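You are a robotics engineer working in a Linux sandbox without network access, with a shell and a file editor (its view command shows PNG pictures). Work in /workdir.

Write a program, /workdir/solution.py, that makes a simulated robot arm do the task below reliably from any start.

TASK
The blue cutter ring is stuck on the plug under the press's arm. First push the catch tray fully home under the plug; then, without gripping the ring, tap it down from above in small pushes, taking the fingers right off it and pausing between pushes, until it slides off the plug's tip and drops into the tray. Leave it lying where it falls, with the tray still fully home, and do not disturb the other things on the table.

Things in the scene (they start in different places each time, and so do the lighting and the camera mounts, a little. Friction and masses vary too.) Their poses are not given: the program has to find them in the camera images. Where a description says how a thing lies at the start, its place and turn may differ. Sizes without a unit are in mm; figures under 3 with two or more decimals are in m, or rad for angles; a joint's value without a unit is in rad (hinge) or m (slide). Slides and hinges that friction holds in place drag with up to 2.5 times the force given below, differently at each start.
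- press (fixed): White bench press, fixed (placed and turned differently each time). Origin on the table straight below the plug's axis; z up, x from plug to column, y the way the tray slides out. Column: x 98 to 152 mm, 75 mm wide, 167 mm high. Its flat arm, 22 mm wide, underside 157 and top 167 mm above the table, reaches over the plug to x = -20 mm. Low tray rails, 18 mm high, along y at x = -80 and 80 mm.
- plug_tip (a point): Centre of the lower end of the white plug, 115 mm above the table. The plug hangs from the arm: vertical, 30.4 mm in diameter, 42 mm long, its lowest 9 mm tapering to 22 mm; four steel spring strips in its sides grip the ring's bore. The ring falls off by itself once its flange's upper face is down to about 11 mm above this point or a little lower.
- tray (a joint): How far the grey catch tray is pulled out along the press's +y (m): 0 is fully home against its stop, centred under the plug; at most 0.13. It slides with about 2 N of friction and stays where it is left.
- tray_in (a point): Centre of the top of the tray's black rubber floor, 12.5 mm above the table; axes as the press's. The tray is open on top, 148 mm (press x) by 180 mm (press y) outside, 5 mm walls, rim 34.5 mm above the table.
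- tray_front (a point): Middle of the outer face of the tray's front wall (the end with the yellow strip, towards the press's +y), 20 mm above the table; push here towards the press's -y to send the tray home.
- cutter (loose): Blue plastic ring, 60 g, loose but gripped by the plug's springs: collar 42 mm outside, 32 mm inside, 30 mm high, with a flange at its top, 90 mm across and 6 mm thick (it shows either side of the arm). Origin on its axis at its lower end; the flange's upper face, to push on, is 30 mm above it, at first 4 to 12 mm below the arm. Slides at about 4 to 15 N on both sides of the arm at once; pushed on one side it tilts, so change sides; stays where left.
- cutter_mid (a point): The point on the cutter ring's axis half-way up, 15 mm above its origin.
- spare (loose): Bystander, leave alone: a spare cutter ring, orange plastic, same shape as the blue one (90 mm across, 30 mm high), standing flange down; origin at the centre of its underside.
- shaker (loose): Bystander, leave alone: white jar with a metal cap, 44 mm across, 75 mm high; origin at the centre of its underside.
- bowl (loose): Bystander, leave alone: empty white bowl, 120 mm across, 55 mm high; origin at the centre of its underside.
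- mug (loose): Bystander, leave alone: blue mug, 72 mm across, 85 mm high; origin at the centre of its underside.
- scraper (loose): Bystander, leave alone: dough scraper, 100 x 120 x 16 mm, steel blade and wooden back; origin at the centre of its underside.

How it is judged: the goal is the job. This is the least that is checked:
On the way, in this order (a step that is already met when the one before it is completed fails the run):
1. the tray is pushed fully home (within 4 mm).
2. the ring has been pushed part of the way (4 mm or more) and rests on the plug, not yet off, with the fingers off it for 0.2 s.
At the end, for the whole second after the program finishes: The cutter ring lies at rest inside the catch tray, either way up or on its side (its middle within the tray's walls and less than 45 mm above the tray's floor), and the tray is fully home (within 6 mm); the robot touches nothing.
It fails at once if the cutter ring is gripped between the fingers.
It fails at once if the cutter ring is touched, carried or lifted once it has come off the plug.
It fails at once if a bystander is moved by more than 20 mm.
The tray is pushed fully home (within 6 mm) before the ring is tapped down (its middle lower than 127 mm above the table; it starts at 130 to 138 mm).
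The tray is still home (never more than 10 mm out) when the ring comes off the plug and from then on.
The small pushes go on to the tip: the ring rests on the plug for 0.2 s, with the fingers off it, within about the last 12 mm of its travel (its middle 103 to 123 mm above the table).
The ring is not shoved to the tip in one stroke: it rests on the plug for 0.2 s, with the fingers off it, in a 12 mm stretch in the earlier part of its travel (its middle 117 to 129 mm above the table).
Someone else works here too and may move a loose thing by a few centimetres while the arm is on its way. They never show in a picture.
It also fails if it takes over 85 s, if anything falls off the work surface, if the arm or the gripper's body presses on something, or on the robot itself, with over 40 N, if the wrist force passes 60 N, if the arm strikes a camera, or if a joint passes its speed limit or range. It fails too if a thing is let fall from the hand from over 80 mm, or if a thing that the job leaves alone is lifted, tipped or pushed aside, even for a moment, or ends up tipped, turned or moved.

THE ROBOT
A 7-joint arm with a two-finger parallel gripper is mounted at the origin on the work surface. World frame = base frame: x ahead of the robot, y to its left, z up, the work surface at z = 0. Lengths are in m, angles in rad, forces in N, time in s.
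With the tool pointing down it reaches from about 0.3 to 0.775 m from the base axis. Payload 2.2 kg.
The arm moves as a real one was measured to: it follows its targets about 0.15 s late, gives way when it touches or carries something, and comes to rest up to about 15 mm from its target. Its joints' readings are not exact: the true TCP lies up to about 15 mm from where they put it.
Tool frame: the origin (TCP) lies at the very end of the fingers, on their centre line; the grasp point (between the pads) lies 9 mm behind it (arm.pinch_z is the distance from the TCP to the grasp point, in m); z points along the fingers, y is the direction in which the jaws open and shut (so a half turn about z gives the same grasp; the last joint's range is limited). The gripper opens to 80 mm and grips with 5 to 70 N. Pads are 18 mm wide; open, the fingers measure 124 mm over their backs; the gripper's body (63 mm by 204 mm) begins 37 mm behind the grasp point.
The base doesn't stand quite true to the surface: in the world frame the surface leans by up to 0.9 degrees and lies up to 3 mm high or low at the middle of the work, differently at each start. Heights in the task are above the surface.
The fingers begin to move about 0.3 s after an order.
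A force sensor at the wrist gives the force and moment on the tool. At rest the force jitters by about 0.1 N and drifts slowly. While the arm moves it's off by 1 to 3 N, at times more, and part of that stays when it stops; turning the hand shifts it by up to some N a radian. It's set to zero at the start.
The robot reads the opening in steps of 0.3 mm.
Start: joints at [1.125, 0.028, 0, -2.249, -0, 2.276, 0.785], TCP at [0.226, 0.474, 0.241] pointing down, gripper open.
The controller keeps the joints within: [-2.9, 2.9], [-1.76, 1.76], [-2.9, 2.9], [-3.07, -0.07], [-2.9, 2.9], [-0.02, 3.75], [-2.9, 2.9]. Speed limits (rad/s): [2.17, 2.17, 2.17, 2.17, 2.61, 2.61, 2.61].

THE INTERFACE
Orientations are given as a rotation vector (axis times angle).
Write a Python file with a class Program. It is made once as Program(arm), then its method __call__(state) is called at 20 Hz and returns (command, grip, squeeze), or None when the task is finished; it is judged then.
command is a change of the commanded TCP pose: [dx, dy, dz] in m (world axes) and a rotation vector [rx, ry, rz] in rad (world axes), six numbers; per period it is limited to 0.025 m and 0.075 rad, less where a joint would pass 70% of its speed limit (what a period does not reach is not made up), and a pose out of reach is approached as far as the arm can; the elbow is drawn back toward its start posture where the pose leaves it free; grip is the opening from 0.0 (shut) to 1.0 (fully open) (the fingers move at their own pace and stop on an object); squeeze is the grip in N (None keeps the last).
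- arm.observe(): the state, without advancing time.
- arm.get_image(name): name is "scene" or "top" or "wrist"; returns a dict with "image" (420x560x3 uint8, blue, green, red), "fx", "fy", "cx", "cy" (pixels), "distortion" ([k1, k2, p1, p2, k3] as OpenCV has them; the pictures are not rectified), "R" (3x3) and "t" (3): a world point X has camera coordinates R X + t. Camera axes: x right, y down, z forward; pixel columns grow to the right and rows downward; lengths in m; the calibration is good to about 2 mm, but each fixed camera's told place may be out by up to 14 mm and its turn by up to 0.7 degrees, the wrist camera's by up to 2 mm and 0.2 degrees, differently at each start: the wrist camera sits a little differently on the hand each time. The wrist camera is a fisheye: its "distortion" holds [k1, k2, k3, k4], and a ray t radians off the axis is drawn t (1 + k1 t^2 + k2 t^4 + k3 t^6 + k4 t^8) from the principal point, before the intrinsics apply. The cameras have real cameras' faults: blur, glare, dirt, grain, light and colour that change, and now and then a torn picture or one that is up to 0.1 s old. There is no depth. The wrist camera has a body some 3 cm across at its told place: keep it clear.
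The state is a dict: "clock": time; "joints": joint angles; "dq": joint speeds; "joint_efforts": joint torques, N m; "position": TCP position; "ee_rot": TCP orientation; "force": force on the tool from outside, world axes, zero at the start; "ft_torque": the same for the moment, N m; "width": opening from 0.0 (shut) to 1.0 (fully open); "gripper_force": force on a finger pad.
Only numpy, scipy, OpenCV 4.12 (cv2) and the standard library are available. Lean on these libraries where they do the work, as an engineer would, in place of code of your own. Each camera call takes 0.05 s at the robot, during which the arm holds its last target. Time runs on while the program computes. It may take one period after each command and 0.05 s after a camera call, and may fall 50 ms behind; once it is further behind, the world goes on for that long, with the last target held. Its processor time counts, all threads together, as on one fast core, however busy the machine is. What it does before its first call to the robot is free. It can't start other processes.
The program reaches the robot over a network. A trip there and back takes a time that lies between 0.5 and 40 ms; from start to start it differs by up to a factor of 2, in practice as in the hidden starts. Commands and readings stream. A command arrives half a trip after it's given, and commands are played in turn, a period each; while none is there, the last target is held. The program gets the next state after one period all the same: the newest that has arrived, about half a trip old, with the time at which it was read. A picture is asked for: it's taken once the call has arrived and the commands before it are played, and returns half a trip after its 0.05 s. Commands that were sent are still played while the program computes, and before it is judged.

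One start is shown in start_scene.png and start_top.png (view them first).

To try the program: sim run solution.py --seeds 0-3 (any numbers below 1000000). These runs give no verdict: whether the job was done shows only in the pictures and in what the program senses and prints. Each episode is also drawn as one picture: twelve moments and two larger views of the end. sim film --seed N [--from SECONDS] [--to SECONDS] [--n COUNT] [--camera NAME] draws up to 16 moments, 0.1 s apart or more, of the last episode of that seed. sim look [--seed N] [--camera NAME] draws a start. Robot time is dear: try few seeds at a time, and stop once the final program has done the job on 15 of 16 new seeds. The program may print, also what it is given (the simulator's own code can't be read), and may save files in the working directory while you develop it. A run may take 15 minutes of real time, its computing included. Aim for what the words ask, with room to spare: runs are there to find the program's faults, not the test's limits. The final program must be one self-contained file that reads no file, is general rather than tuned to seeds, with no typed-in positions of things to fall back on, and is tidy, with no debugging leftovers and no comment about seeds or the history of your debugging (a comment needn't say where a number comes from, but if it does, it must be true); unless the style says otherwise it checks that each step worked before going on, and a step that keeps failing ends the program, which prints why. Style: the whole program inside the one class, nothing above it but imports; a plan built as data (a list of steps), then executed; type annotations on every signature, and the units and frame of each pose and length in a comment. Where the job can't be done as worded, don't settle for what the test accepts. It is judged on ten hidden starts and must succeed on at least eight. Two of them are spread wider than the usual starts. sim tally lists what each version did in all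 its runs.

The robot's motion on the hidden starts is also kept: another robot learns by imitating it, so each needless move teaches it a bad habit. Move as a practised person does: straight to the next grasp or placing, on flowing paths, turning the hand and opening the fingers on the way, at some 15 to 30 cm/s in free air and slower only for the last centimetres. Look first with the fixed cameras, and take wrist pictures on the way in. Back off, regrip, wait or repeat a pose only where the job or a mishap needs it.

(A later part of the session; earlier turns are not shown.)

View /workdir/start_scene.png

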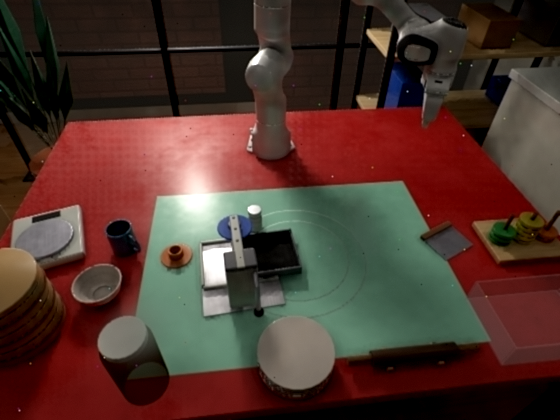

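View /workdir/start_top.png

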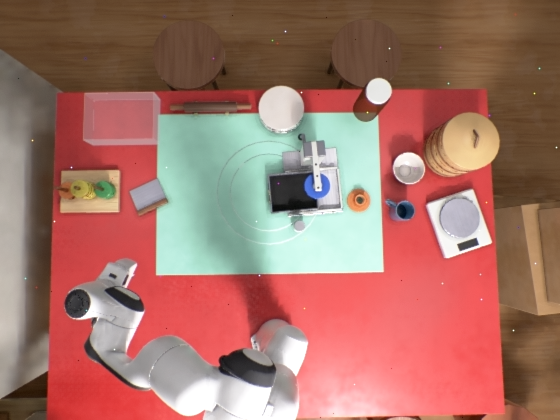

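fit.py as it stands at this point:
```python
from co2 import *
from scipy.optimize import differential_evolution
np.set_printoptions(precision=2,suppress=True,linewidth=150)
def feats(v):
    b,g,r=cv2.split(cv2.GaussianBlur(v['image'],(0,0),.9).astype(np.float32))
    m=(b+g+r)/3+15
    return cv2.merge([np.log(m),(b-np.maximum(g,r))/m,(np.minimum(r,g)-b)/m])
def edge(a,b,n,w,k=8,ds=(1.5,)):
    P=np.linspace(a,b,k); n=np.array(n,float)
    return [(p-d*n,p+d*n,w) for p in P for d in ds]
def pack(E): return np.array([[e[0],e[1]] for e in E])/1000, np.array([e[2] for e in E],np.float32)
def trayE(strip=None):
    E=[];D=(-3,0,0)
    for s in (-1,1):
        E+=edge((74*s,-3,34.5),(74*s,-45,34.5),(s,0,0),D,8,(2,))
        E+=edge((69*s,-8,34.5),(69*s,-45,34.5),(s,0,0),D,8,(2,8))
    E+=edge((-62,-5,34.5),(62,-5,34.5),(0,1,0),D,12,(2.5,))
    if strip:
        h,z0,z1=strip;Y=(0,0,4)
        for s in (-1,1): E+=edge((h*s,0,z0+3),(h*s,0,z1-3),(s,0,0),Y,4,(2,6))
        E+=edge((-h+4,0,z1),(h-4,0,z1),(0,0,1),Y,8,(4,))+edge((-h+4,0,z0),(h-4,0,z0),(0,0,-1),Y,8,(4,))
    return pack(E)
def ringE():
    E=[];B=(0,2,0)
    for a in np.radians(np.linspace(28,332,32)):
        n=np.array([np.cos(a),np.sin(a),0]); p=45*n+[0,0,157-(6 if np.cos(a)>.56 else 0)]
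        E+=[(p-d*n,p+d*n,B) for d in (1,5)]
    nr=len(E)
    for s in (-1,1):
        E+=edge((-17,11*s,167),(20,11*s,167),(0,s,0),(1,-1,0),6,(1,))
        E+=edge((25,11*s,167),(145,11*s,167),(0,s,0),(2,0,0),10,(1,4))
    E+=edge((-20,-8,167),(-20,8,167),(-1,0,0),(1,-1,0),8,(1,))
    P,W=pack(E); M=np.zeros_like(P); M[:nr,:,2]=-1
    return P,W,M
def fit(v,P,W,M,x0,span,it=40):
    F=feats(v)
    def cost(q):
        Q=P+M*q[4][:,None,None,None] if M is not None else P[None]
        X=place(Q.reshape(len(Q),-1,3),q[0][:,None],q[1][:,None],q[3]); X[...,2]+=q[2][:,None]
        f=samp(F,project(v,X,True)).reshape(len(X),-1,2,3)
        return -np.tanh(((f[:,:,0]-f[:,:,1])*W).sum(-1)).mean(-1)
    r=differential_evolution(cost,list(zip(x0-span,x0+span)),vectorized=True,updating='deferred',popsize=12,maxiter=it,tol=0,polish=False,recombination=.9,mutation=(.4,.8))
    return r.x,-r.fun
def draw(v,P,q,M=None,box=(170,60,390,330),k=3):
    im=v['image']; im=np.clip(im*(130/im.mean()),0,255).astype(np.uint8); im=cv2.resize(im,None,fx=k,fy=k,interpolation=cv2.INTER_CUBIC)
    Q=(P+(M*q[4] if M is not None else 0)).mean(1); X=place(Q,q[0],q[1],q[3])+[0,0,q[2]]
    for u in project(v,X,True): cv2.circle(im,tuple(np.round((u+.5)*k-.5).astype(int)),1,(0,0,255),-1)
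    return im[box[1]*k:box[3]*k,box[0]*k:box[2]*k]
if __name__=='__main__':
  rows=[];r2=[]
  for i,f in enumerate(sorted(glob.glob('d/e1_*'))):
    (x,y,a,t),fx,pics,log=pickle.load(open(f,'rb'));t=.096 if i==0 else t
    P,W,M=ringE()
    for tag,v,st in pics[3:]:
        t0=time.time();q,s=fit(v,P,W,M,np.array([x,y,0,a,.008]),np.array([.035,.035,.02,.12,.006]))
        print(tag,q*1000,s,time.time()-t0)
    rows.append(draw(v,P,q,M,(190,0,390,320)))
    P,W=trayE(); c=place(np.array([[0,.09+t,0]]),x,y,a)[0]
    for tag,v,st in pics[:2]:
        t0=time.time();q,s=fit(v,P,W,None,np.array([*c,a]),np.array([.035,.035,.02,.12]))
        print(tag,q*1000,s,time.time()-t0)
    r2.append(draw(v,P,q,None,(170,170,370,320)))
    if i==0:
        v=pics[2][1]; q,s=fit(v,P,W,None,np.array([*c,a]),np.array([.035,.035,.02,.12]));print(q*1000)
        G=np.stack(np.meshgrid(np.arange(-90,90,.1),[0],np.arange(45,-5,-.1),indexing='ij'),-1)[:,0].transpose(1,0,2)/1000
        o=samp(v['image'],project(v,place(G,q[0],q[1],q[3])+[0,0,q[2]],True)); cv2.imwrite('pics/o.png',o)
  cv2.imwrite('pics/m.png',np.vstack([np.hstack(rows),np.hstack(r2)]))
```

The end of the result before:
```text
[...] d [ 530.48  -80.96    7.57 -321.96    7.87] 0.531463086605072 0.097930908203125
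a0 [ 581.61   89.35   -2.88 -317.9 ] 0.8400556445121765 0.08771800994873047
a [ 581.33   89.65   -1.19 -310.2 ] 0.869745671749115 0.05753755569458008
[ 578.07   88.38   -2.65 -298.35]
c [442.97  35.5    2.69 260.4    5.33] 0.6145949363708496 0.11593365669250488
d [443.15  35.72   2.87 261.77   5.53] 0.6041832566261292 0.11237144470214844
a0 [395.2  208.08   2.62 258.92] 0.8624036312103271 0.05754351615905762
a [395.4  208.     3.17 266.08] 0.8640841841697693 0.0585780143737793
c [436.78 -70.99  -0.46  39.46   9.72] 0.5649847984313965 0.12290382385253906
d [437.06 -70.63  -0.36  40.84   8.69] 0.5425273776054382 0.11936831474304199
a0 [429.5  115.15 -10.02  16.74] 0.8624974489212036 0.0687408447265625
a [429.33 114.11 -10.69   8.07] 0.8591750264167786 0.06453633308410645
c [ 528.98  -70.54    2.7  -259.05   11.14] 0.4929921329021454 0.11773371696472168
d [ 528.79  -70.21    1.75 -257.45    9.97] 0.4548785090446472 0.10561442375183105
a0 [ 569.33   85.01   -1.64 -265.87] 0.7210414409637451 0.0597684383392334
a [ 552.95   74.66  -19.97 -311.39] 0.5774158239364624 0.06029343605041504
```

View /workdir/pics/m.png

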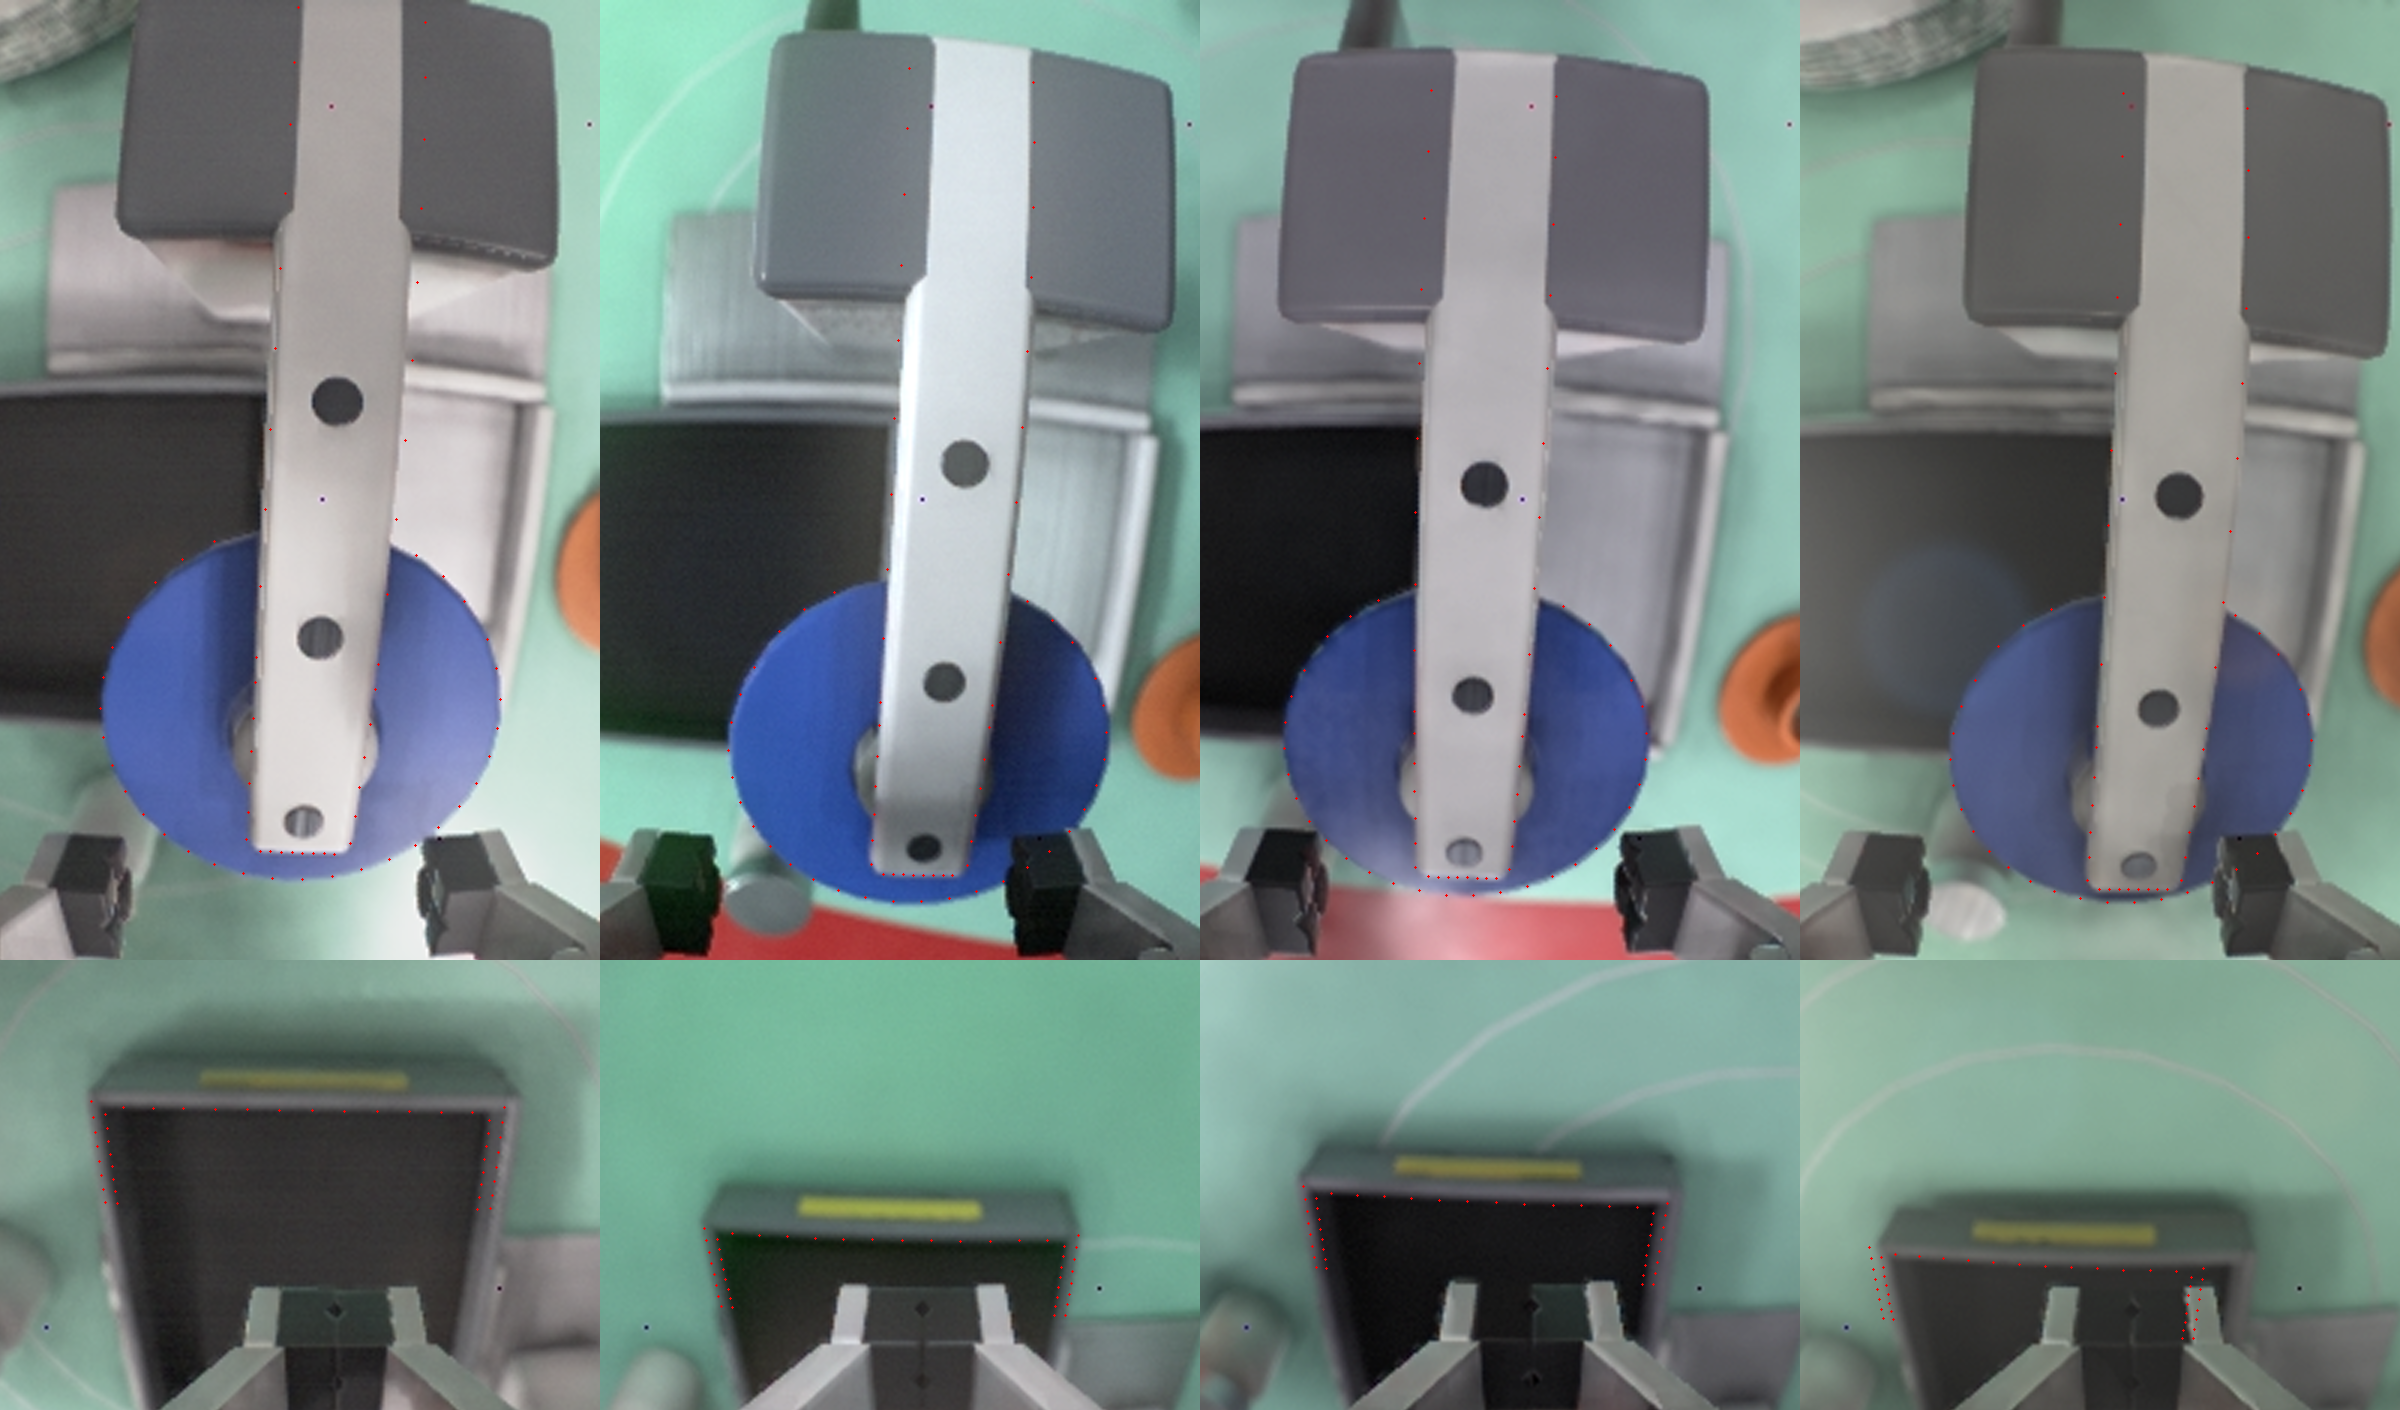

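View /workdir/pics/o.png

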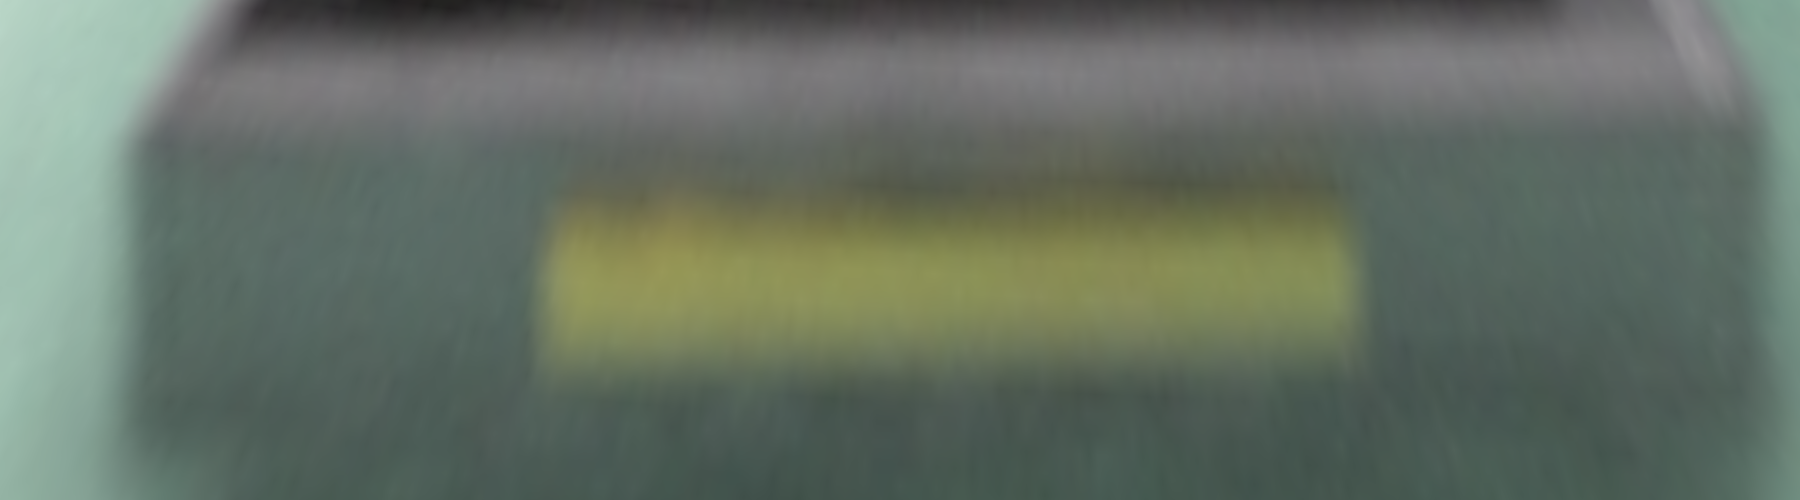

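```bash
cd /workdir; cat > fit2.py <<'E'
import fit as Fm
from fit import *
def feats(v):
    b,g,r=cv2.split(cv2.GaussianBlur(v['image'],(0,0),.9).astype(np.float32))
    m=(b+g+r)/3
    return cv2.merge([m,b-np.maximum(g,r),np.minimum(r,g)-b])/np.float32(m[100:300,150:410].mean())
Fm.feats=feats
def stripE(h=37,z0=14,z1=28):
    E=[];Y=(0,0,2)
    for s in (-1,1): E+=edge((h*s,0,z0+4),(h*s,0,z1-4),(s,0,0),Y,5,(1.5,3,8))
    E+=edge((-h+4,0,z1),(h-4,0,z1),(0,0,1),Y,10,(6,))+edge((-h+4,0,z0),(h-4,0,z0),(0,0,-1),Y,10,(6,))
    E+=edge((-62,-5,34.5),(62,-5,34.5),(0,1,0),(-1,0,0),10,(2.5,))
    return pack(E)
if __name__=='__main__':
  os=[]
  for i,f in enumerate(sorted(glob.glob('d/e1_*'))):
    (x,y,a,t),fx,pics,log=pickle.load(open(f,'rb'));t=.096 if i==0 else t
    P,W=stripE(); c=place(np.array([[0,.09+t,0]]),x,y,a)[0]
    for tag,v,st in pics[:3 if i==0 else 2]:
      for k in range(2):
        t0=time.time();q,s=Fm.fit(v,P,W,None,np.array([*c,a]),np.array([.035,.035,.02,.08]),60)
        print(tag,q*1000,s,time.time()-t0)
      if tag!='a0':
        G=np.stack(np.meshgrid(np.arange(-90,90,.1),[0],np.arange(45,10,-.2),indexing='ij'),-1)[:,0].transpose(1,0,2)/1000
        im=v['image']; im=np.clip(im*(130/im.mean()),0,255).astype(np.uint8)
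        o=samp(im,project(v,place(G,q[0],q[1],q[3])+[0,0,q[2]],True)); o[::4,[160,530,1270,1640]]=(0,0,255); o[[52,85,155],::4]=(0,0,255);os.append(o)
  cv2.imwrite('pics/o.png',np.vstack(os))
E
python3 fit2.py
```

View /workdir/pics/o.png

```text
a0 [ 584.84   92.37    5.01 -316.22] 0.44757118821144104 0.18065118789672852
a0 [ 584.89   92.57    5.68 -315.62] 0.447439581155777 0.15920805931091309
a [ 584.64   92.22    5.33 -309.17] 0.45900997519493103 0.1097860336303711
a [ 584.48   91.96    4.59 -309.09] 0.458941787481308 0.12673211097717285
b [ 585.06   93.2     7.29 -306.34] 0.5907979607582092 0.09490489959716797
b [ 585.09   93.15    7.19 -306.77] 0.5906935930252075 0.09401917457580566
a0 [395.42 205.85  -1.06 254.99] 0.7003005146980286 0.10810613632202148
a0 [395.41 205.92  -1.06 254.36] 0.7003763914108276 0.1217188835144043
a [395.38 206.49  -0.15 258.93] 0.7074156403541565 0.1430952548980713
a [395.42 206.66   0.06 259.72] 0.7072771787643433 0.10986709594726562
a0 [430.69 121.23  -3.27  20.99] 0.545379102230072 0.11455202102661133
a0 [430.65 121.27  -3.06  21.22] 0.5454540848731995 0.10484552383422852
a [430.93 121.55  -2.29  18.8 ] 0.5690094232559204 0.10204434394836426
a [430.93 121.54  -2.24  19.97] 0.5689668655395508 0.13451123237609863
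a0 [ 571.91   88.01    2.25 -276.2 ] 0.4368196129798889 0.13319182395935059
a0 [ 571.95   88.12    2.55 -276.96] 0.436826229095459 0.09953165054321289
a [ 571.53   87.11    1.68 -278.86] 0.4642716348171234 0.1095573902130127
a [ 571.57   87.17    1.79 -277.65] 0.4641680121421814 0.17314958572387695
```

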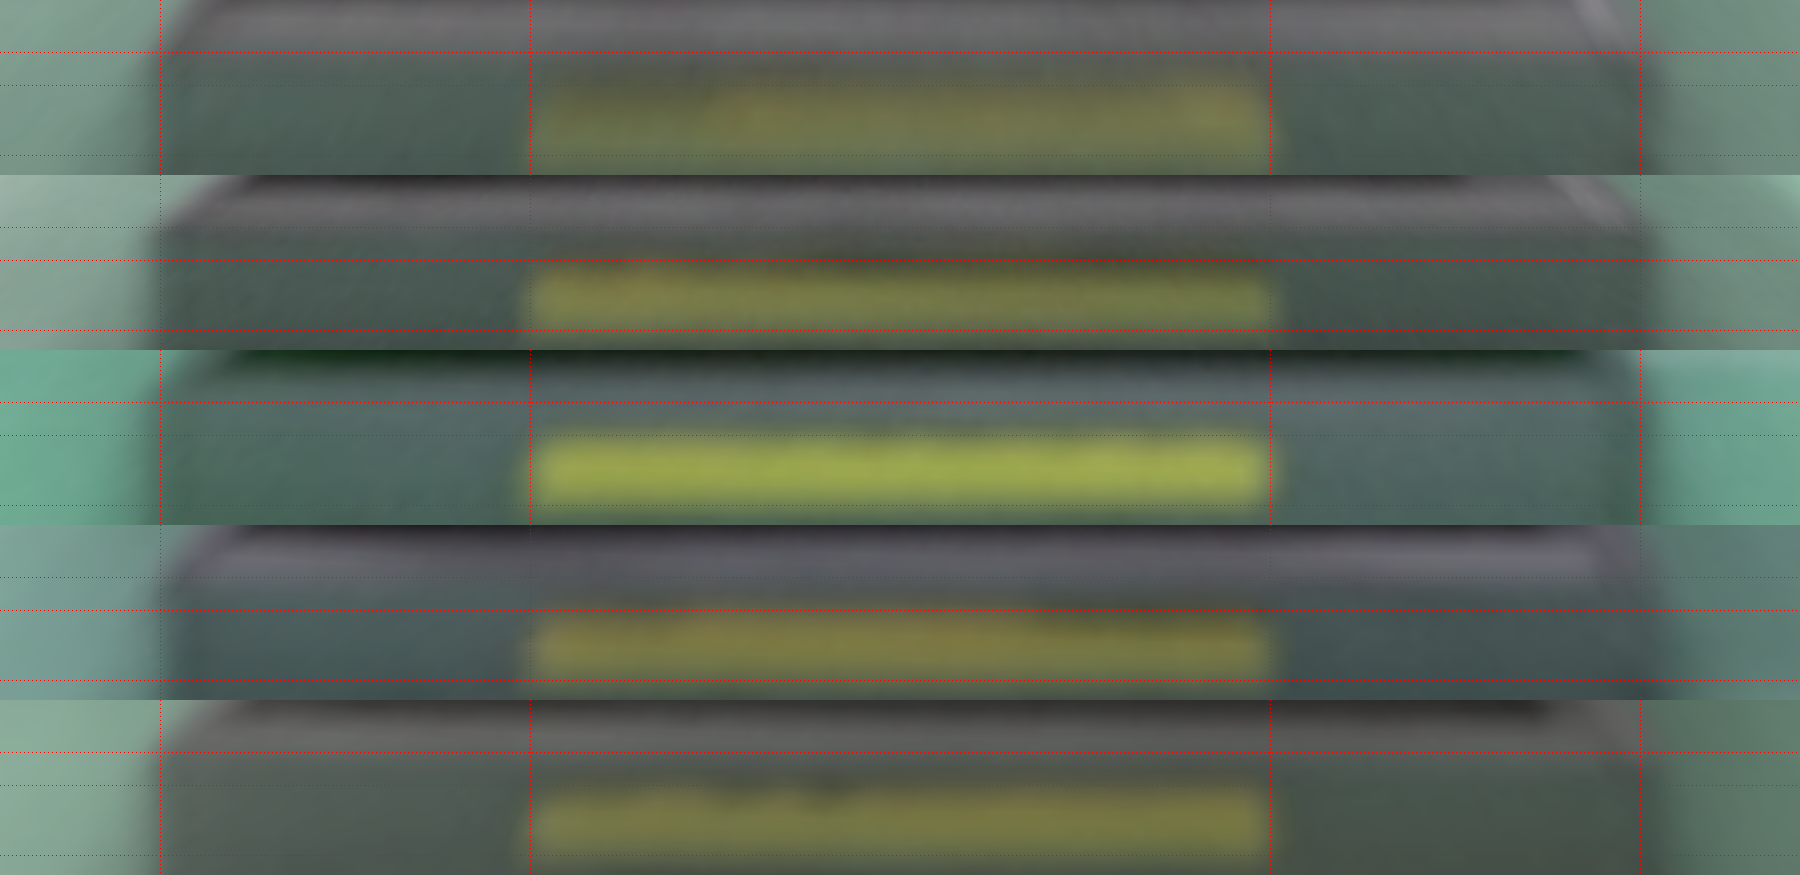

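```bash
cd /workdir; cat > solution.py <<'E'
from collections import deque
from typing import Any, Callable, Generator, Iterator, Optional, Sequence

import cv2
import numpy as np
from scipy.interpolate import CubicHermiteSpline
from scipy.optimize import differential_evolution
from scipy.spatial.transform import Rotation


class Program:
    """Push the catch tray home, then tap the cutter ring off the plug with both fingertips.

    Units are m, rad, s and N. A "pose" is [x, y, z, yaw] in the world frame; for the hand it is
    the TCP pointing down, with the tool's x axis (the wrist camera's side) at that yaw.
    Press frame: origin on the table below the plug, x to the column, y the way the tray opens.
    Tray frame: the press's axes, origin on the table below the middle of the tray's front face.
    """

    class Failure(Exception):
        """A step could not be done."""

    Motion = Iterator[np.ndarray]  # one TCP command (m, rad, world axes) per period

    PERIOD = 0.05  # s
    LAG = 4  # periods by which the arm trails its reference

    # The things (m, press frame).
    ARM_TOP, ARM_UNDERSIDE, ARM_HALF_WIDTH, ARM_END = 0.167, 0.157, 0.011, -0.020
    FLANGE_RADIUS, FLANGE_THICKNESS = 0.045, 0.006
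    FLANGE_START = 0.149  # middle of the range of heights at which the flange's top starts
    TRAY_HALF_WIDTH, TRAY_HALF_LENGTH, TRAY_WALL = 0.074, 0.090, 0.005
    TRAY_RIM, TRAY_FLOOR, TRAY_TRAVEL = 0.0345, 0.0125, 0.130
    STRIP_HALF_LENGTH, STRIP_BOTTOM, STRIP_TOP = 0.037, 0.014, 0.028

    # The hand (m).
    OPENING = 0.052 / 0.080  # share of the full opening: the fingertips straddle arm and plug
    FINGER_HALF_WIDTH = 0.009
    PUSH_X = 0.027  # press frame: off centre, so that the hand's body overhangs only the press
    PUSH_Z = 0.022  # TCP above the table while it pushes the tray

    def __init__(self, arm: Any) -> None:
        self.arm = arm
        self.rng = np.random.default_rng(0)
        self.state = arm.observe()
        # What has been commanded so far: position (m, world) and orientation.
        self.sent_position = np.array(self.state["position"])
        self.sent_rotation = Rotation.from_rotvec(self.state["ee_rot"])
        tool_x = self.sent_rotation.apply([1, 0, 0])
        self.reference = np.r_[self.sent_position, np.arctan2(tool_x[1], tool_x[0])]  # hand pose
        self.velocity = np.zeros(4)  # of the reference, m/s and rad/s
        self.history = deque([self.reference] * (self.LAG + 1), maxlen=self.LAG + 1)
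        self.trim = np.zeros(6)  # m and rad, world axes: makes up for the arm's sag and friction
        self.press = np.zeros(4)  # pose of the press frame
        self.tray = np.zeros(4)  # pose of the tray frame
        self.flange = self.FLANGE_START  # m, press frame: height of the flange's upper face
        self.plan = [
            ("find the press", self.find_press),
            ("reach for the tray", self.reach_tray),
            ("push the tray home", self.push_tray),
            ("move over the ring", self.reach_ring),
            ("tap the ring off", self.tap_ring),
        ]
        self.commands = self.execute()

    def __call__(self, state: dict) -> Optional[tuple]:
        self.state = state
        command = next(self.commands, None)
        return None if command is None else (command, self.OPENING, None)

    def execute(self) -> Motion:
        for name, step in self.plan:
            try:
                yield from step() or ()
            except self.Failure as failure:
                print(f"Stopped: could not {name}: {failure}.")
                return
        print("Done: the ring lies in the tray.")

    # ---------------------------------------------------------------- steps

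    def find_press(self) -> None:
        views = [self.arm.get_image(name) for name in ("top", "scene")]
        found = [self.find_flange(view) for view in views]
        yaws, pulls = np.radians(np.arange(-180, 180, 2.0)), np.arange(0, self.TRAY_TRAVEL + 1e-3, 0.005)
        score = sum(self.score_layouts(view, xy, yaws, pulls) for view, (xy, _) in zip(views, found))
        i, j = np.unravel_index(score.argmax(), score.shape)
        self.press = np.r_[np.mean([xy for xy, _ in found], axis=0), 0, yaws[i]]
        self.pull = pulls[j]
        self.tray = self.pose(self.press, 0, self.TRAY_HALF_LENGTH + self.pull, 0)
        print(found, score.max(), self.press, self.pull)

    def reach_tray(self) -> Motion:
        over = self.pose(self.tray, self.PUSH_X, 0.05, 0.125, np.pi / 2)
        yield from self.glide([over], 0.24)
        yield from self.hold(0.05)
        self.tray, score = self.fit(self.arm.get_image("wrist"), self.tray_model(), self.tray, [0.04, 0.04, 0.02, 0.08])
        print('tray', self.tray, score)

    def push_tray(self) -> Motion:
        self.tray[3] = (self.tray[3] + self.press[3]) / 2
        inward = self.pose(self.tray, 0, -1, 0) - self.tray
        at = lambda y, z=self.PUSH_Z: self.pose(self.tray, self.PUSH_X, y + self.FINGER_HALF_WIDTH, z, np.pi / 2)
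        yield from self.glide([at(0.028, 0.045), at(0.008)], 0.14, 0.06 * inward)
        rest = self.state["force"] @ inward[:3]
        yield from self.glide([at(0.015 - self.pull)], 0.08, 0.04 * inward)
        for _ in range(50):
            if rest - self.state["force"] @ inward[:3] > 14:
                break
            yield self.follow(self.reference + 0.04 * self.PERIOD * inward)
        else:
            raise self.Failure("no stop")
        self.stop = self.state["position"].copy()
        front = self.local(self.tray, self.stop)[1] - self.FINGER_HALF_WIDTH
        print('travel', front, self.pull, self.local(self.tray, self.stop))
        self.press = self.pose(self.tray, 0, front - self.TRAY_HALF_LENGTH, 0)

    def reach_ring(self) -> Motion:
        self.velocity[:] = 0
        front = self.TRAY_HALF_LENGTH + self.FINGER_HALF_WIDTH
        yield from self.glide([self.pose(self.press, self.PUSH_X, front + 0.012, 0.035, np.pi / 2),
                               self.pose(self.press, self.PUSH_X, front + 0.02, 0.12, 1.35),
                               self.pose(self.press, 0.01, 0.07, 0.2, 0.65),
                               self.pose(self.press, 0, 0, 0.195)], 0.2)
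        yield from self.hold(0.15)
        print(self.press)
        fitted, score = self.fit(self.arm.get_image("wrist"), self.ring_model(), np.r_[self.press, self.FLANGE_START], [0.025, 0.025, 0.012, 0.08, 0.006])
        self.press, self.flange = fitted[:4], fitted[4]
        print('ring', fitted, score, self.local(self.press, self.stop))

    def tap_ring(self) -> Motion:
        yield from self.glide([self.pose(self.press, 0, 0, self.flange + 0.005)], 0.06)
        yield from self.hold(0.3)
        for k in range(9):
            self.arm.get_image("wrist")
            rest = self.state["force"][2]
            goal = max(self.flange - 0.004, 0.122)
            for _ in range(60):
                z = self.local(self.press, self.state["position"])[2]
                if z < goal + 0.001 or self.state["force"][2] - rest > 30:
                    break
                yield self.follow(self.reference - [0, 0, 0.03 * self.PERIOD, 0])
            self.velocity[:] = 0
            self.flange = goal
            yield from self.glide([self.pose(self.press, 0, 0, self.flange + 0.006)], 0.06)
            yield from self.hold(0.5)
            if goal <= 0.122:
                break
        self.arm.get_image("wrist")
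        yield from self.glide([self.pose(self.press, 0, 0, 0.19)], 0.1)
        yield from self.hold(0.3)
        self.arm.get_image("wrist")

    # ---------------------------------------------------------------- motion

    def follow(self, pose: np.ndarray) -> np.ndarray:
        """Make a hand pose the reference for this period and return the command for it."""
        self.velocity = (pose - self.reference) / self.PERIOD
        self.reference = pose
        self.history.append(pose)
        due = self.history[0]
        error = np.r_[due[:3] - self.state["position"],
                      (self.pointing_down(due[3]) * Rotation.from_rotvec(self.state["ee_rot"]).inv()).as_rotvec()]
        # Error along the path is only lag, and is left alone.
        ahead = pose - due
        along = ahead[:3] / np.hypot(np.linalg.norm(ahead[:3]), 0.001)
        error[:3] -= along * (error[:3] @ along)
        error[5] /= 1 + (ahead[3] / 0.01) ** 2
        gain = 2.0 / (1 + (np.linalg.norm(ahead[:3]) / 0.03) ** 2)  # 1/s
        limit = np.array([0.015] * 3 + [0.05] * 3)
        self.trim = np.clip(self.trim + gain * self.PERIOD * error, -limit, limit)
        shift = pose[:3] + self.trim[:3] - self.sent_position
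        target = Rotation.from_rotvec(self.trim[3:]) * self.pointing_down(pose[3])
        turn = (target * self.sent_rotation.inv()).as_rotvec()
        shift /= max(1.0, np.linalg.norm(shift) / 0.022)
        turn /= max(1.0, np.linalg.norm(turn) / 0.072)
        self.sent_position = self.sent_position + shift
        self.sent_rotation = Rotation.from_rotvec(turn) * self.sent_rotation
        return np.r_[shift, turn]

    def glide(self, poses: Sequence[np.ndarray], speed: float, end_velocity: Any = 0.0) -> Motion:
        """One smooth curve through hand poses at about `speed` (m/s), ending at `end_velocity`."""
        knots = np.array([self.reference, *poses])
        knots[:, 3] = np.unwrap(knots[:, 3])
        legs = np.diff(knots, axis=0)
        spans = np.maximum(np.linalg.norm(legs[:, :3], axis=1) / speed, np.abs(legs[:, 3]) / 1.1) + 0.08
        times = np.r_[0, np.cumsum(spans)]
        count = int(np.ceil(times[-1] / self.PERIOD))
        slopes = np.gradient(knots, times, axis=0)
        slopes[0], slopes[-1] = self.velocity, end_velocity
        for pose in CubicHermiteSpline(times, knots, slopes)(np.linspace(0, times[-1], count + 1)[1:]):
            yield self.follow(pose)

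    def hold(self, seconds: float) -> Motion:
        for _ in range(round(seconds / self.PERIOD)):
            yield self.follow(self.reference)

    # ---------------------------------------------------------------- geometry

    @staticmethod
    def pointing_down(yaw: float) -> Rotation:
        return Rotation.from_euler("xz", [np.pi, yaw])

    @staticmethod
    def world(frame: np.ndarray, points: np.ndarray) -> np.ndarray:
        """World positions (m) of points (..., 3) given in the frames with poses (..., 4)."""
        cos, sin = np.cos(frame[..., 3]), np.sin(frame[..., 3])
        x, y, z = np.moveaxis(points, -1, 0)
        return np.stack([frame[..., 0] + cos * x - sin * y, frame[..., 1] + sin * x + cos * y, frame[..., 2] + z], -1)

    def pose(self, frame: np.ndarray, x: float, y: float, z: float, yaw: float = 0.0) -> np.ndarray:
        """World pose of a pose (m, rad) given in a frame."""
        return np.r_[self.world(frame, np.array([x, y, z])), frame[3] + yaw]

    @staticmethod
    def local(frame: np.ndarray, point: np.ndarray) -> np.ndarray:
        """A world position (m) in a frame."""
        return Rotation.from_euler("z", -frame[3]).apply(point - frame[:3])

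    # ---------------------------------------------------------------- vision

    @staticmethod
    def sample(view: dict, image: np.ndarray, points: np.ndarray) -> np.ndarray:
        """Values of `image`, as seen in `view`, at world points (m) of shape (rows, columns, 3)."""
        ray = (points @ view["R"].T + view["t"]).astype(np.float32)
        k = [float(value) for value in view["distortion"]]
        radius = np.hypot(ray[..., 0], ray[..., 1]) + 1e-9
        if len(k) == 4:  # fisheye
            off, terms = np.arctan2(radius, ray[..., 2]), [*k[::-1], 1]
        else:  # the tangential terms stay under a pixel
            off, terms = radius / ray[..., 2], [k[4], k[1], k[0], 1]
        scale = off * np.polyval(np.float32(terms), off * off) / radius
        columns, rows = ray[..., 0] * scale * view["fx"] + view["cx"], ray[..., 1] * scale * view["fy"] + view["cy"]
        return cv2.remap(image, np.float32(columns), np.float32(rows), cv2.INTER_LINEAR, borderMode=cv2.BORDER_REPLICATE)

    def find_flange(self, view: dict) -> tuple[np.ndarray, float]:
        """Place (x, y in m, world) of the blue disc in a fixed camera's view, and the match (0 to 1)."""
        blue, green, red = cv2.split(cv2.GaussianBlur(np.float32(view["image"]), (0, 0), 0.7))
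        blueness = np.clip((blue - np.maximum(green, red)) / (blue + 30), 0, 0.3)
        cell, half = 0.004, 16
        grid = np.stack(np.meshgrid(np.arange(0.2, 0.85, cell), np.arange(-0.5, 0.5, cell), self.FLANGE_START, indexing="ij"), -1)[:, :, 0]
        flat = self.sample(view, blueness, grid)
        flat += np.float32(self.rng.normal(0, 0.02, flat.shape))  # keeps plain areas from matching
        x, y = np.mgrid[-half:half + 1, -half:half + 1] * cell
        match = -1.0
        for yaw in np.radians(np.arange(0, 360, 20)):
            along, across = x * np.cos(yaw) + y * np.sin(yaw), y * np.cos(yaw) - x * np.sin(yaw)
            shape = (np.hypot(x, y) < self.FLANGE_RADIUS) & ((abs(across) > self.ARM_HALF_WIDTH) | (along < self.ARM_END))
            match = np.maximum(match, cv2.matchTemplate(flat, np.float32(shape), cv2.TM_CCOEFF_NORMED))
        i, j = np.unravel_index(match.argmax(), match.shape)
        return grid[i + half, j + half, :2], float(match[i, j])

    def score_layouts(self, view: dict, xy: np.ndarray, yaws: np.ndarray, pulls: np.ndarray) -> np.ndarray:
        """How well a white arm and a dark tray fit a fixed view, per press yaw (rad) and tray pull (m)."""
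        grey = np.float32(cv2.cvtColor(view["image"], cv2.COLOR_BGR2GRAY))
        light = np.log(cv2.GaussianBlur(grey, (0, 0), 0.7) + 25)
        frames = np.c_[np.tile([*xy, 0], (len(yaws), 1)), yaws][:, None]

        def contrast(bright: np.ndarray, dark: np.ndarray, most: float) -> np.ndarray:
            a, b = (self.sample(view, light, self.world(frames, p.reshape(-1, 3))) for p in (bright, dark))
            return np.clip(a - b, -most, most).reshape(len(yaws), -1, bright.shape[-2]).mean(-1)

        arm = np.linspace([-0.015, 0, self.ARM_TOP], [0.145, 0, self.ARM_TOP], 30)
        score = sum(contrast(arm, arm + [0, side, 0], 0.3) for side in (-0.018, 0.018))
        w, l, z = self.TRAY_HALF_WIDTH, self.TRAY_HALF_LENGTH, self.TRAY_RIM
        for start, end, out in (([-w, l, z], [w, l, z], [0, 1, 0]), ([-w, -l / 2, z], [-w, l, z], [-1, 0, 0]),
                                ([w, 0, z], [w, l, z], [1, 0, 0])):
            rim = np.linspace(start, end, 12)[1:-1] + np.outer(pulls, [0, 1, 0])[:, None]
            score = score + contrast(rim + 0.005 * np.array(out), rim - 0.008 * np.array(out), 0.8) / 3
        return score

    @staticmethod
    def edge(points: Any, outward: Any, reaches: Sequence[float], weights: Sequence[float], lifted: float = 0.0) -> np.ndarray:
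        """Probes across an edge, a row each: inner point, outer point (m, model frame), the weights of
        lightness, blueness and yellowness (inner minus outer), and 1 if the edge rides on the flange."""
        return np.vstack([np.c_[points - reach * np.array(outward), points + reach * np.array(outward),
                                np.tile([*weights, lifted], (len(points), 1))] for reach in reaches])

    def tray_model(self) -> np.ndarray:
        """Probes (tray frame) for the yellow strip, the front wall's ends and the dark inside."""
        h, low, high, w = self.STRIP_HALF_LENGTH, self.STRIP_BOTTOM, self.STRIP_TOP, self.TRAY_HALF_WIDTH
        yellow, dark, inset = (0, 0, 2), (-1, 0, 0), 0.004
        probes = [self.edge(np.linspace([-0.06, -self.TRAY_WALL, self.TRAY_RIM], [0.06, -self.TRAY_WALL, self.TRAY_RIM], 10), (0, 1, 0), [0.0025], dark)]
        for side, z in ((-1, low), (1, high)):
            probes += [
                self.edge(np.linspace([side * h, 0, low + inset], [side * h, 0, high - inset], 5), (side, 0, 0), [0.0015, 0.003, 0.008], yellow),
                self.edge(np.linspace([inset - h, 0, z], [h - inset, 0, z], 10), (0, 0, side), [0.006], yellow),
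                self.edge(np.linspace([side * w, 0, low], [side * w, 0, high], 5), (side, 0, 0), [0.002], dark)]
        return np.vstack(probes)

    def flange_model(self) -> np.ndarray:
        """Probes (press frame, z from the flange's top) for the flange's outline seen from the column's side."""
        angles = np.radians(np.linspace(28, 332, 32))
        outward = np.c_[np.cos(angles), np.sin(angles), 0 * angles]
        outline = self.FLANGE_RADIUS * outward
        outline[outward[:, 0] > 0.56, 2] = -self.FLANGE_THICKNESS  # here the lower edge shows
        return self.edge(outline, outward, [0.001, 0.005], (0, 2, 0), 1)

    def ring_model(self) -> np.ndarray:
        """Probes (press frame) for the flange and the white arm over it."""
        z, half, end = self.ARM_TOP, self.ARM_HALF_WIDTH, self.ARM_END
        probes = [self.flange_model(), self.edge(np.linspace([end, -0.008, z], [end, 0.008, z], 8), (-1, 0, 0), [0.001], (1, -1, 0))]
        for side in (-1, 1):
            probes += [
                self.edge(np.linspace([end + 0.003, side * half, z - 0.001], [0.02, side * half, z - 0.001], 6), (0, side, 0), [0.001], (1, -1, 0)),
                self.edge(np.linspace([0.03, side * half, z - 0.001], [0.09, side * half, z - 0.001], 6), (0, side, 0), [0.001], (1, 0, 0)),
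                self.edge(np.linspace([0.104, side * 0.009, z], [0.146, side * 0.009, z], 5), (0, side, 0), [0.001, 0.004], (1, 0, 0))]
        return np.vstack(probes)

    def fit(self, view: dict, model: np.ndarray, guess: np.ndarray, span: Sequence[float]) -> tuple[np.ndarray, float]:
        """Fit a model to a wrist view within guess +- span: its pose, then the flange's height (m) if it has one.
        Also returns the mean contrast over the probes (0 to 1)."""
        blue, green, red = cv2.split(np.float32(cv2.GaussianBlur(view["image"], (0, 0), 0.9)))
        light = (blue + green + red) / 3
        colours = cv2.merge([light, blue - np.maximum(green, red), np.minimum(green, red) - blue]) / (light[100:300, 150:410].mean() + 1)
        points, lifted = model[:, :6].reshape(-1, 3), np.outer(np.repeat(model[:, 9], 2), [0, 0, 1])

        def cost(trials: np.ndarray) -> np.ndarray:
            trials = trials.T[:, None]
            seen = self.sample(view, colours, self.world(trials, points + lifted * trials[..., -1:]))
            return -np.tanh(((seen[:, ::2] - seen[:, 1::2]) * model[:, 6:9]).sum(-1)).mean(-1)

        best = differential_evolution(cost, np.c_[guess - span, guess + span], popsize=12, maxiter=55, tol=0.001, mutation=(0.4, 0.8),
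                                      recombination=0.9, polish=False, vectorized=True, updating="deferred", seed=self.rng)
        return best.x, -float(best.fun)
E
cat > devtail.py <<'E'

import pickle, time
_Base = Program
class _Arm:
    def __init__(s, arm): s.arm=arm; s.pics=[]
    def observe(s): return s.arm.observe()
    def get_image(s,n):
        v=s.arm.get_image(n); s.pics.append((n,v,s.owner.state['clock'],s.owner.press.copy(),s.owner.tray.copy(),s.owner.flange)); return v
class Program(_Base):
    def __init__(s, arm):
        np.set_printoptions(precision=4,suppress=True,linewidth=160)
        a=_Arm(arm); a.owner=s; s.log=[]; super().__init__(a)
    def fit(s,*a,**k):
        r=super().fit(*a,**k); print('  t=%.2f fit'%s.state['clock'],r[0],'%.2f'%r[1],'d',np.round((r[0]-a[2])*1000,1)); return r
    def __call__(s,st):
        r=super().__call__(st)
        s.log.append((st,s.reference.copy(),s.trim.copy(),s.press.copy(),s.flange))
        if r is None:
            n='d/r_%d.pkl'%(time.time()*1000); pickle.dump((s.log,s.arm.pics),open(n,'wb')); print(n)
        return r
E
cat > run.sh <<'E'
cat solution.py devtail.py > dev.py; sim run dev.py --seeds $1
E
cat > tr.py <<'E'
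import pickle,sys,numpy as np
from scipy.spatial.transform import Rotation as R
from solution import Program as P
np.set_printoptions(precision=1,suppress=True,linewidth=170,formatter={'float':lambda x:'%6.1f'%x})
log,pics=pickle.load(open(sys.argv[1],'rb')); a,b,k=float(sys.argv[2]),float(sys.argv[3]),int(sys.argv[4])
pr=log[-1][3]; Z=R.from_euler('z',-pr[3])
for st,ref,trim,_,fl in log[::k]:
    if a<=st['clock']<=b: print('%5.2f'%st['clock'],P.local(pr,ref[:3])*1e3,P.local(pr,st['position'])*1e3,Z.apply(trim[:3])*1e3,np.degrees((Z*R.from_rotvec(st['ee_rot'])*P.pointing_down(ref[3]).inv()*Z.inv()).as_rotvec()),Z.apply(st['force']),'%.1f'%(fl*1e3))
E
sh run.sh 0-1
```

```text
seed 0: ran (22.87 s, 0.29 s of it while the program computed)
  peaks (forces smoothed over 0.04 s; joint_speed as a share of its limit): {'wrist_N': 11.01, 'joint_speed': 0.39}
  printed:
    [(array([ 0.536, -0.072]), 0.8864612579345703), (array([ 0.512, -0.076]), 0.7627307772636414)] 1.5811874 [ 0.524  -0.074   0.     -0.2793] 0.095
      t=2.62 fit [ 0.5841  0.0927  0.009  -0.3158] 0.41 d [  9.1 -11.1   9.  -36.6]
    tray [ 0.5841  0.0927  0.009  -0.3158] 0.4111163881629054
    travel -0.08920825245834077 0.095 [ 0.0266 -0.0802  0.0212]
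    [ 0.5316 -0.0786  0.009  -0.2975]
      t=7.86 fit [ 0.5293 -0.0811  0.0061 -0.3124  0.1497] 0.52 d [ -2.3  -2.5  -3.  -14.9   0.7]
    ring [ 0.5293 -0.0811  0.0061 -0.3124  0.1497] 0.5164081417965958 [0.0266 0.1025 0.0242]
    Done: the ring lies in the tray.
    d/r_1799216026710.pkl
seed 1: ran (24.79 s, 0.69 s of it while the program computed)
  peaks (forces smoothed over 0.04 s; joint_speed as a share of its limit): {'wrist_N': 18.76, 'joint_speed': 0.54}
  printed:
    [(array([0.432, 0.06 ]), 0.8559011220932007), (array([0.456, 0.036]), 0.8082398176193237)] 2.284494 [0.444  0.048  0.     0.2793] 0.085
      t=2.16 fit [0.3971 0.2062 0.0004 0.2608] 0.61 d [  1.4 -10.    0.4 -18.5]
    tray [0.3971 0.2062 0.0004 0.2608] 0.6127638527051756
    travel -0.08653145985055555 0.085 [ 0.029  -0.0775  0.0204]
    [0.4442 0.0361 0.0004 0.27  ]
      t=7.74 fit [0.4436 0.0358 0.0027 0.2473 0.1523] 0.62 d [ -0.7  -0.3   2.4 -22.7   3.3]
    ring [0.4436 0.0358 0.0027 0.2473 0.1523] 0.6156923622923876 [0.0275 0.0998 0.0181]
    Done: the ring lies in the tray.
    d/r_1799216028305.pkl
seed 0 drawn, picture: /workdir/pics/film_18_0.png
seed 1 drawn, picture: /workdir/pics/film_18_1.png
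2 run
```

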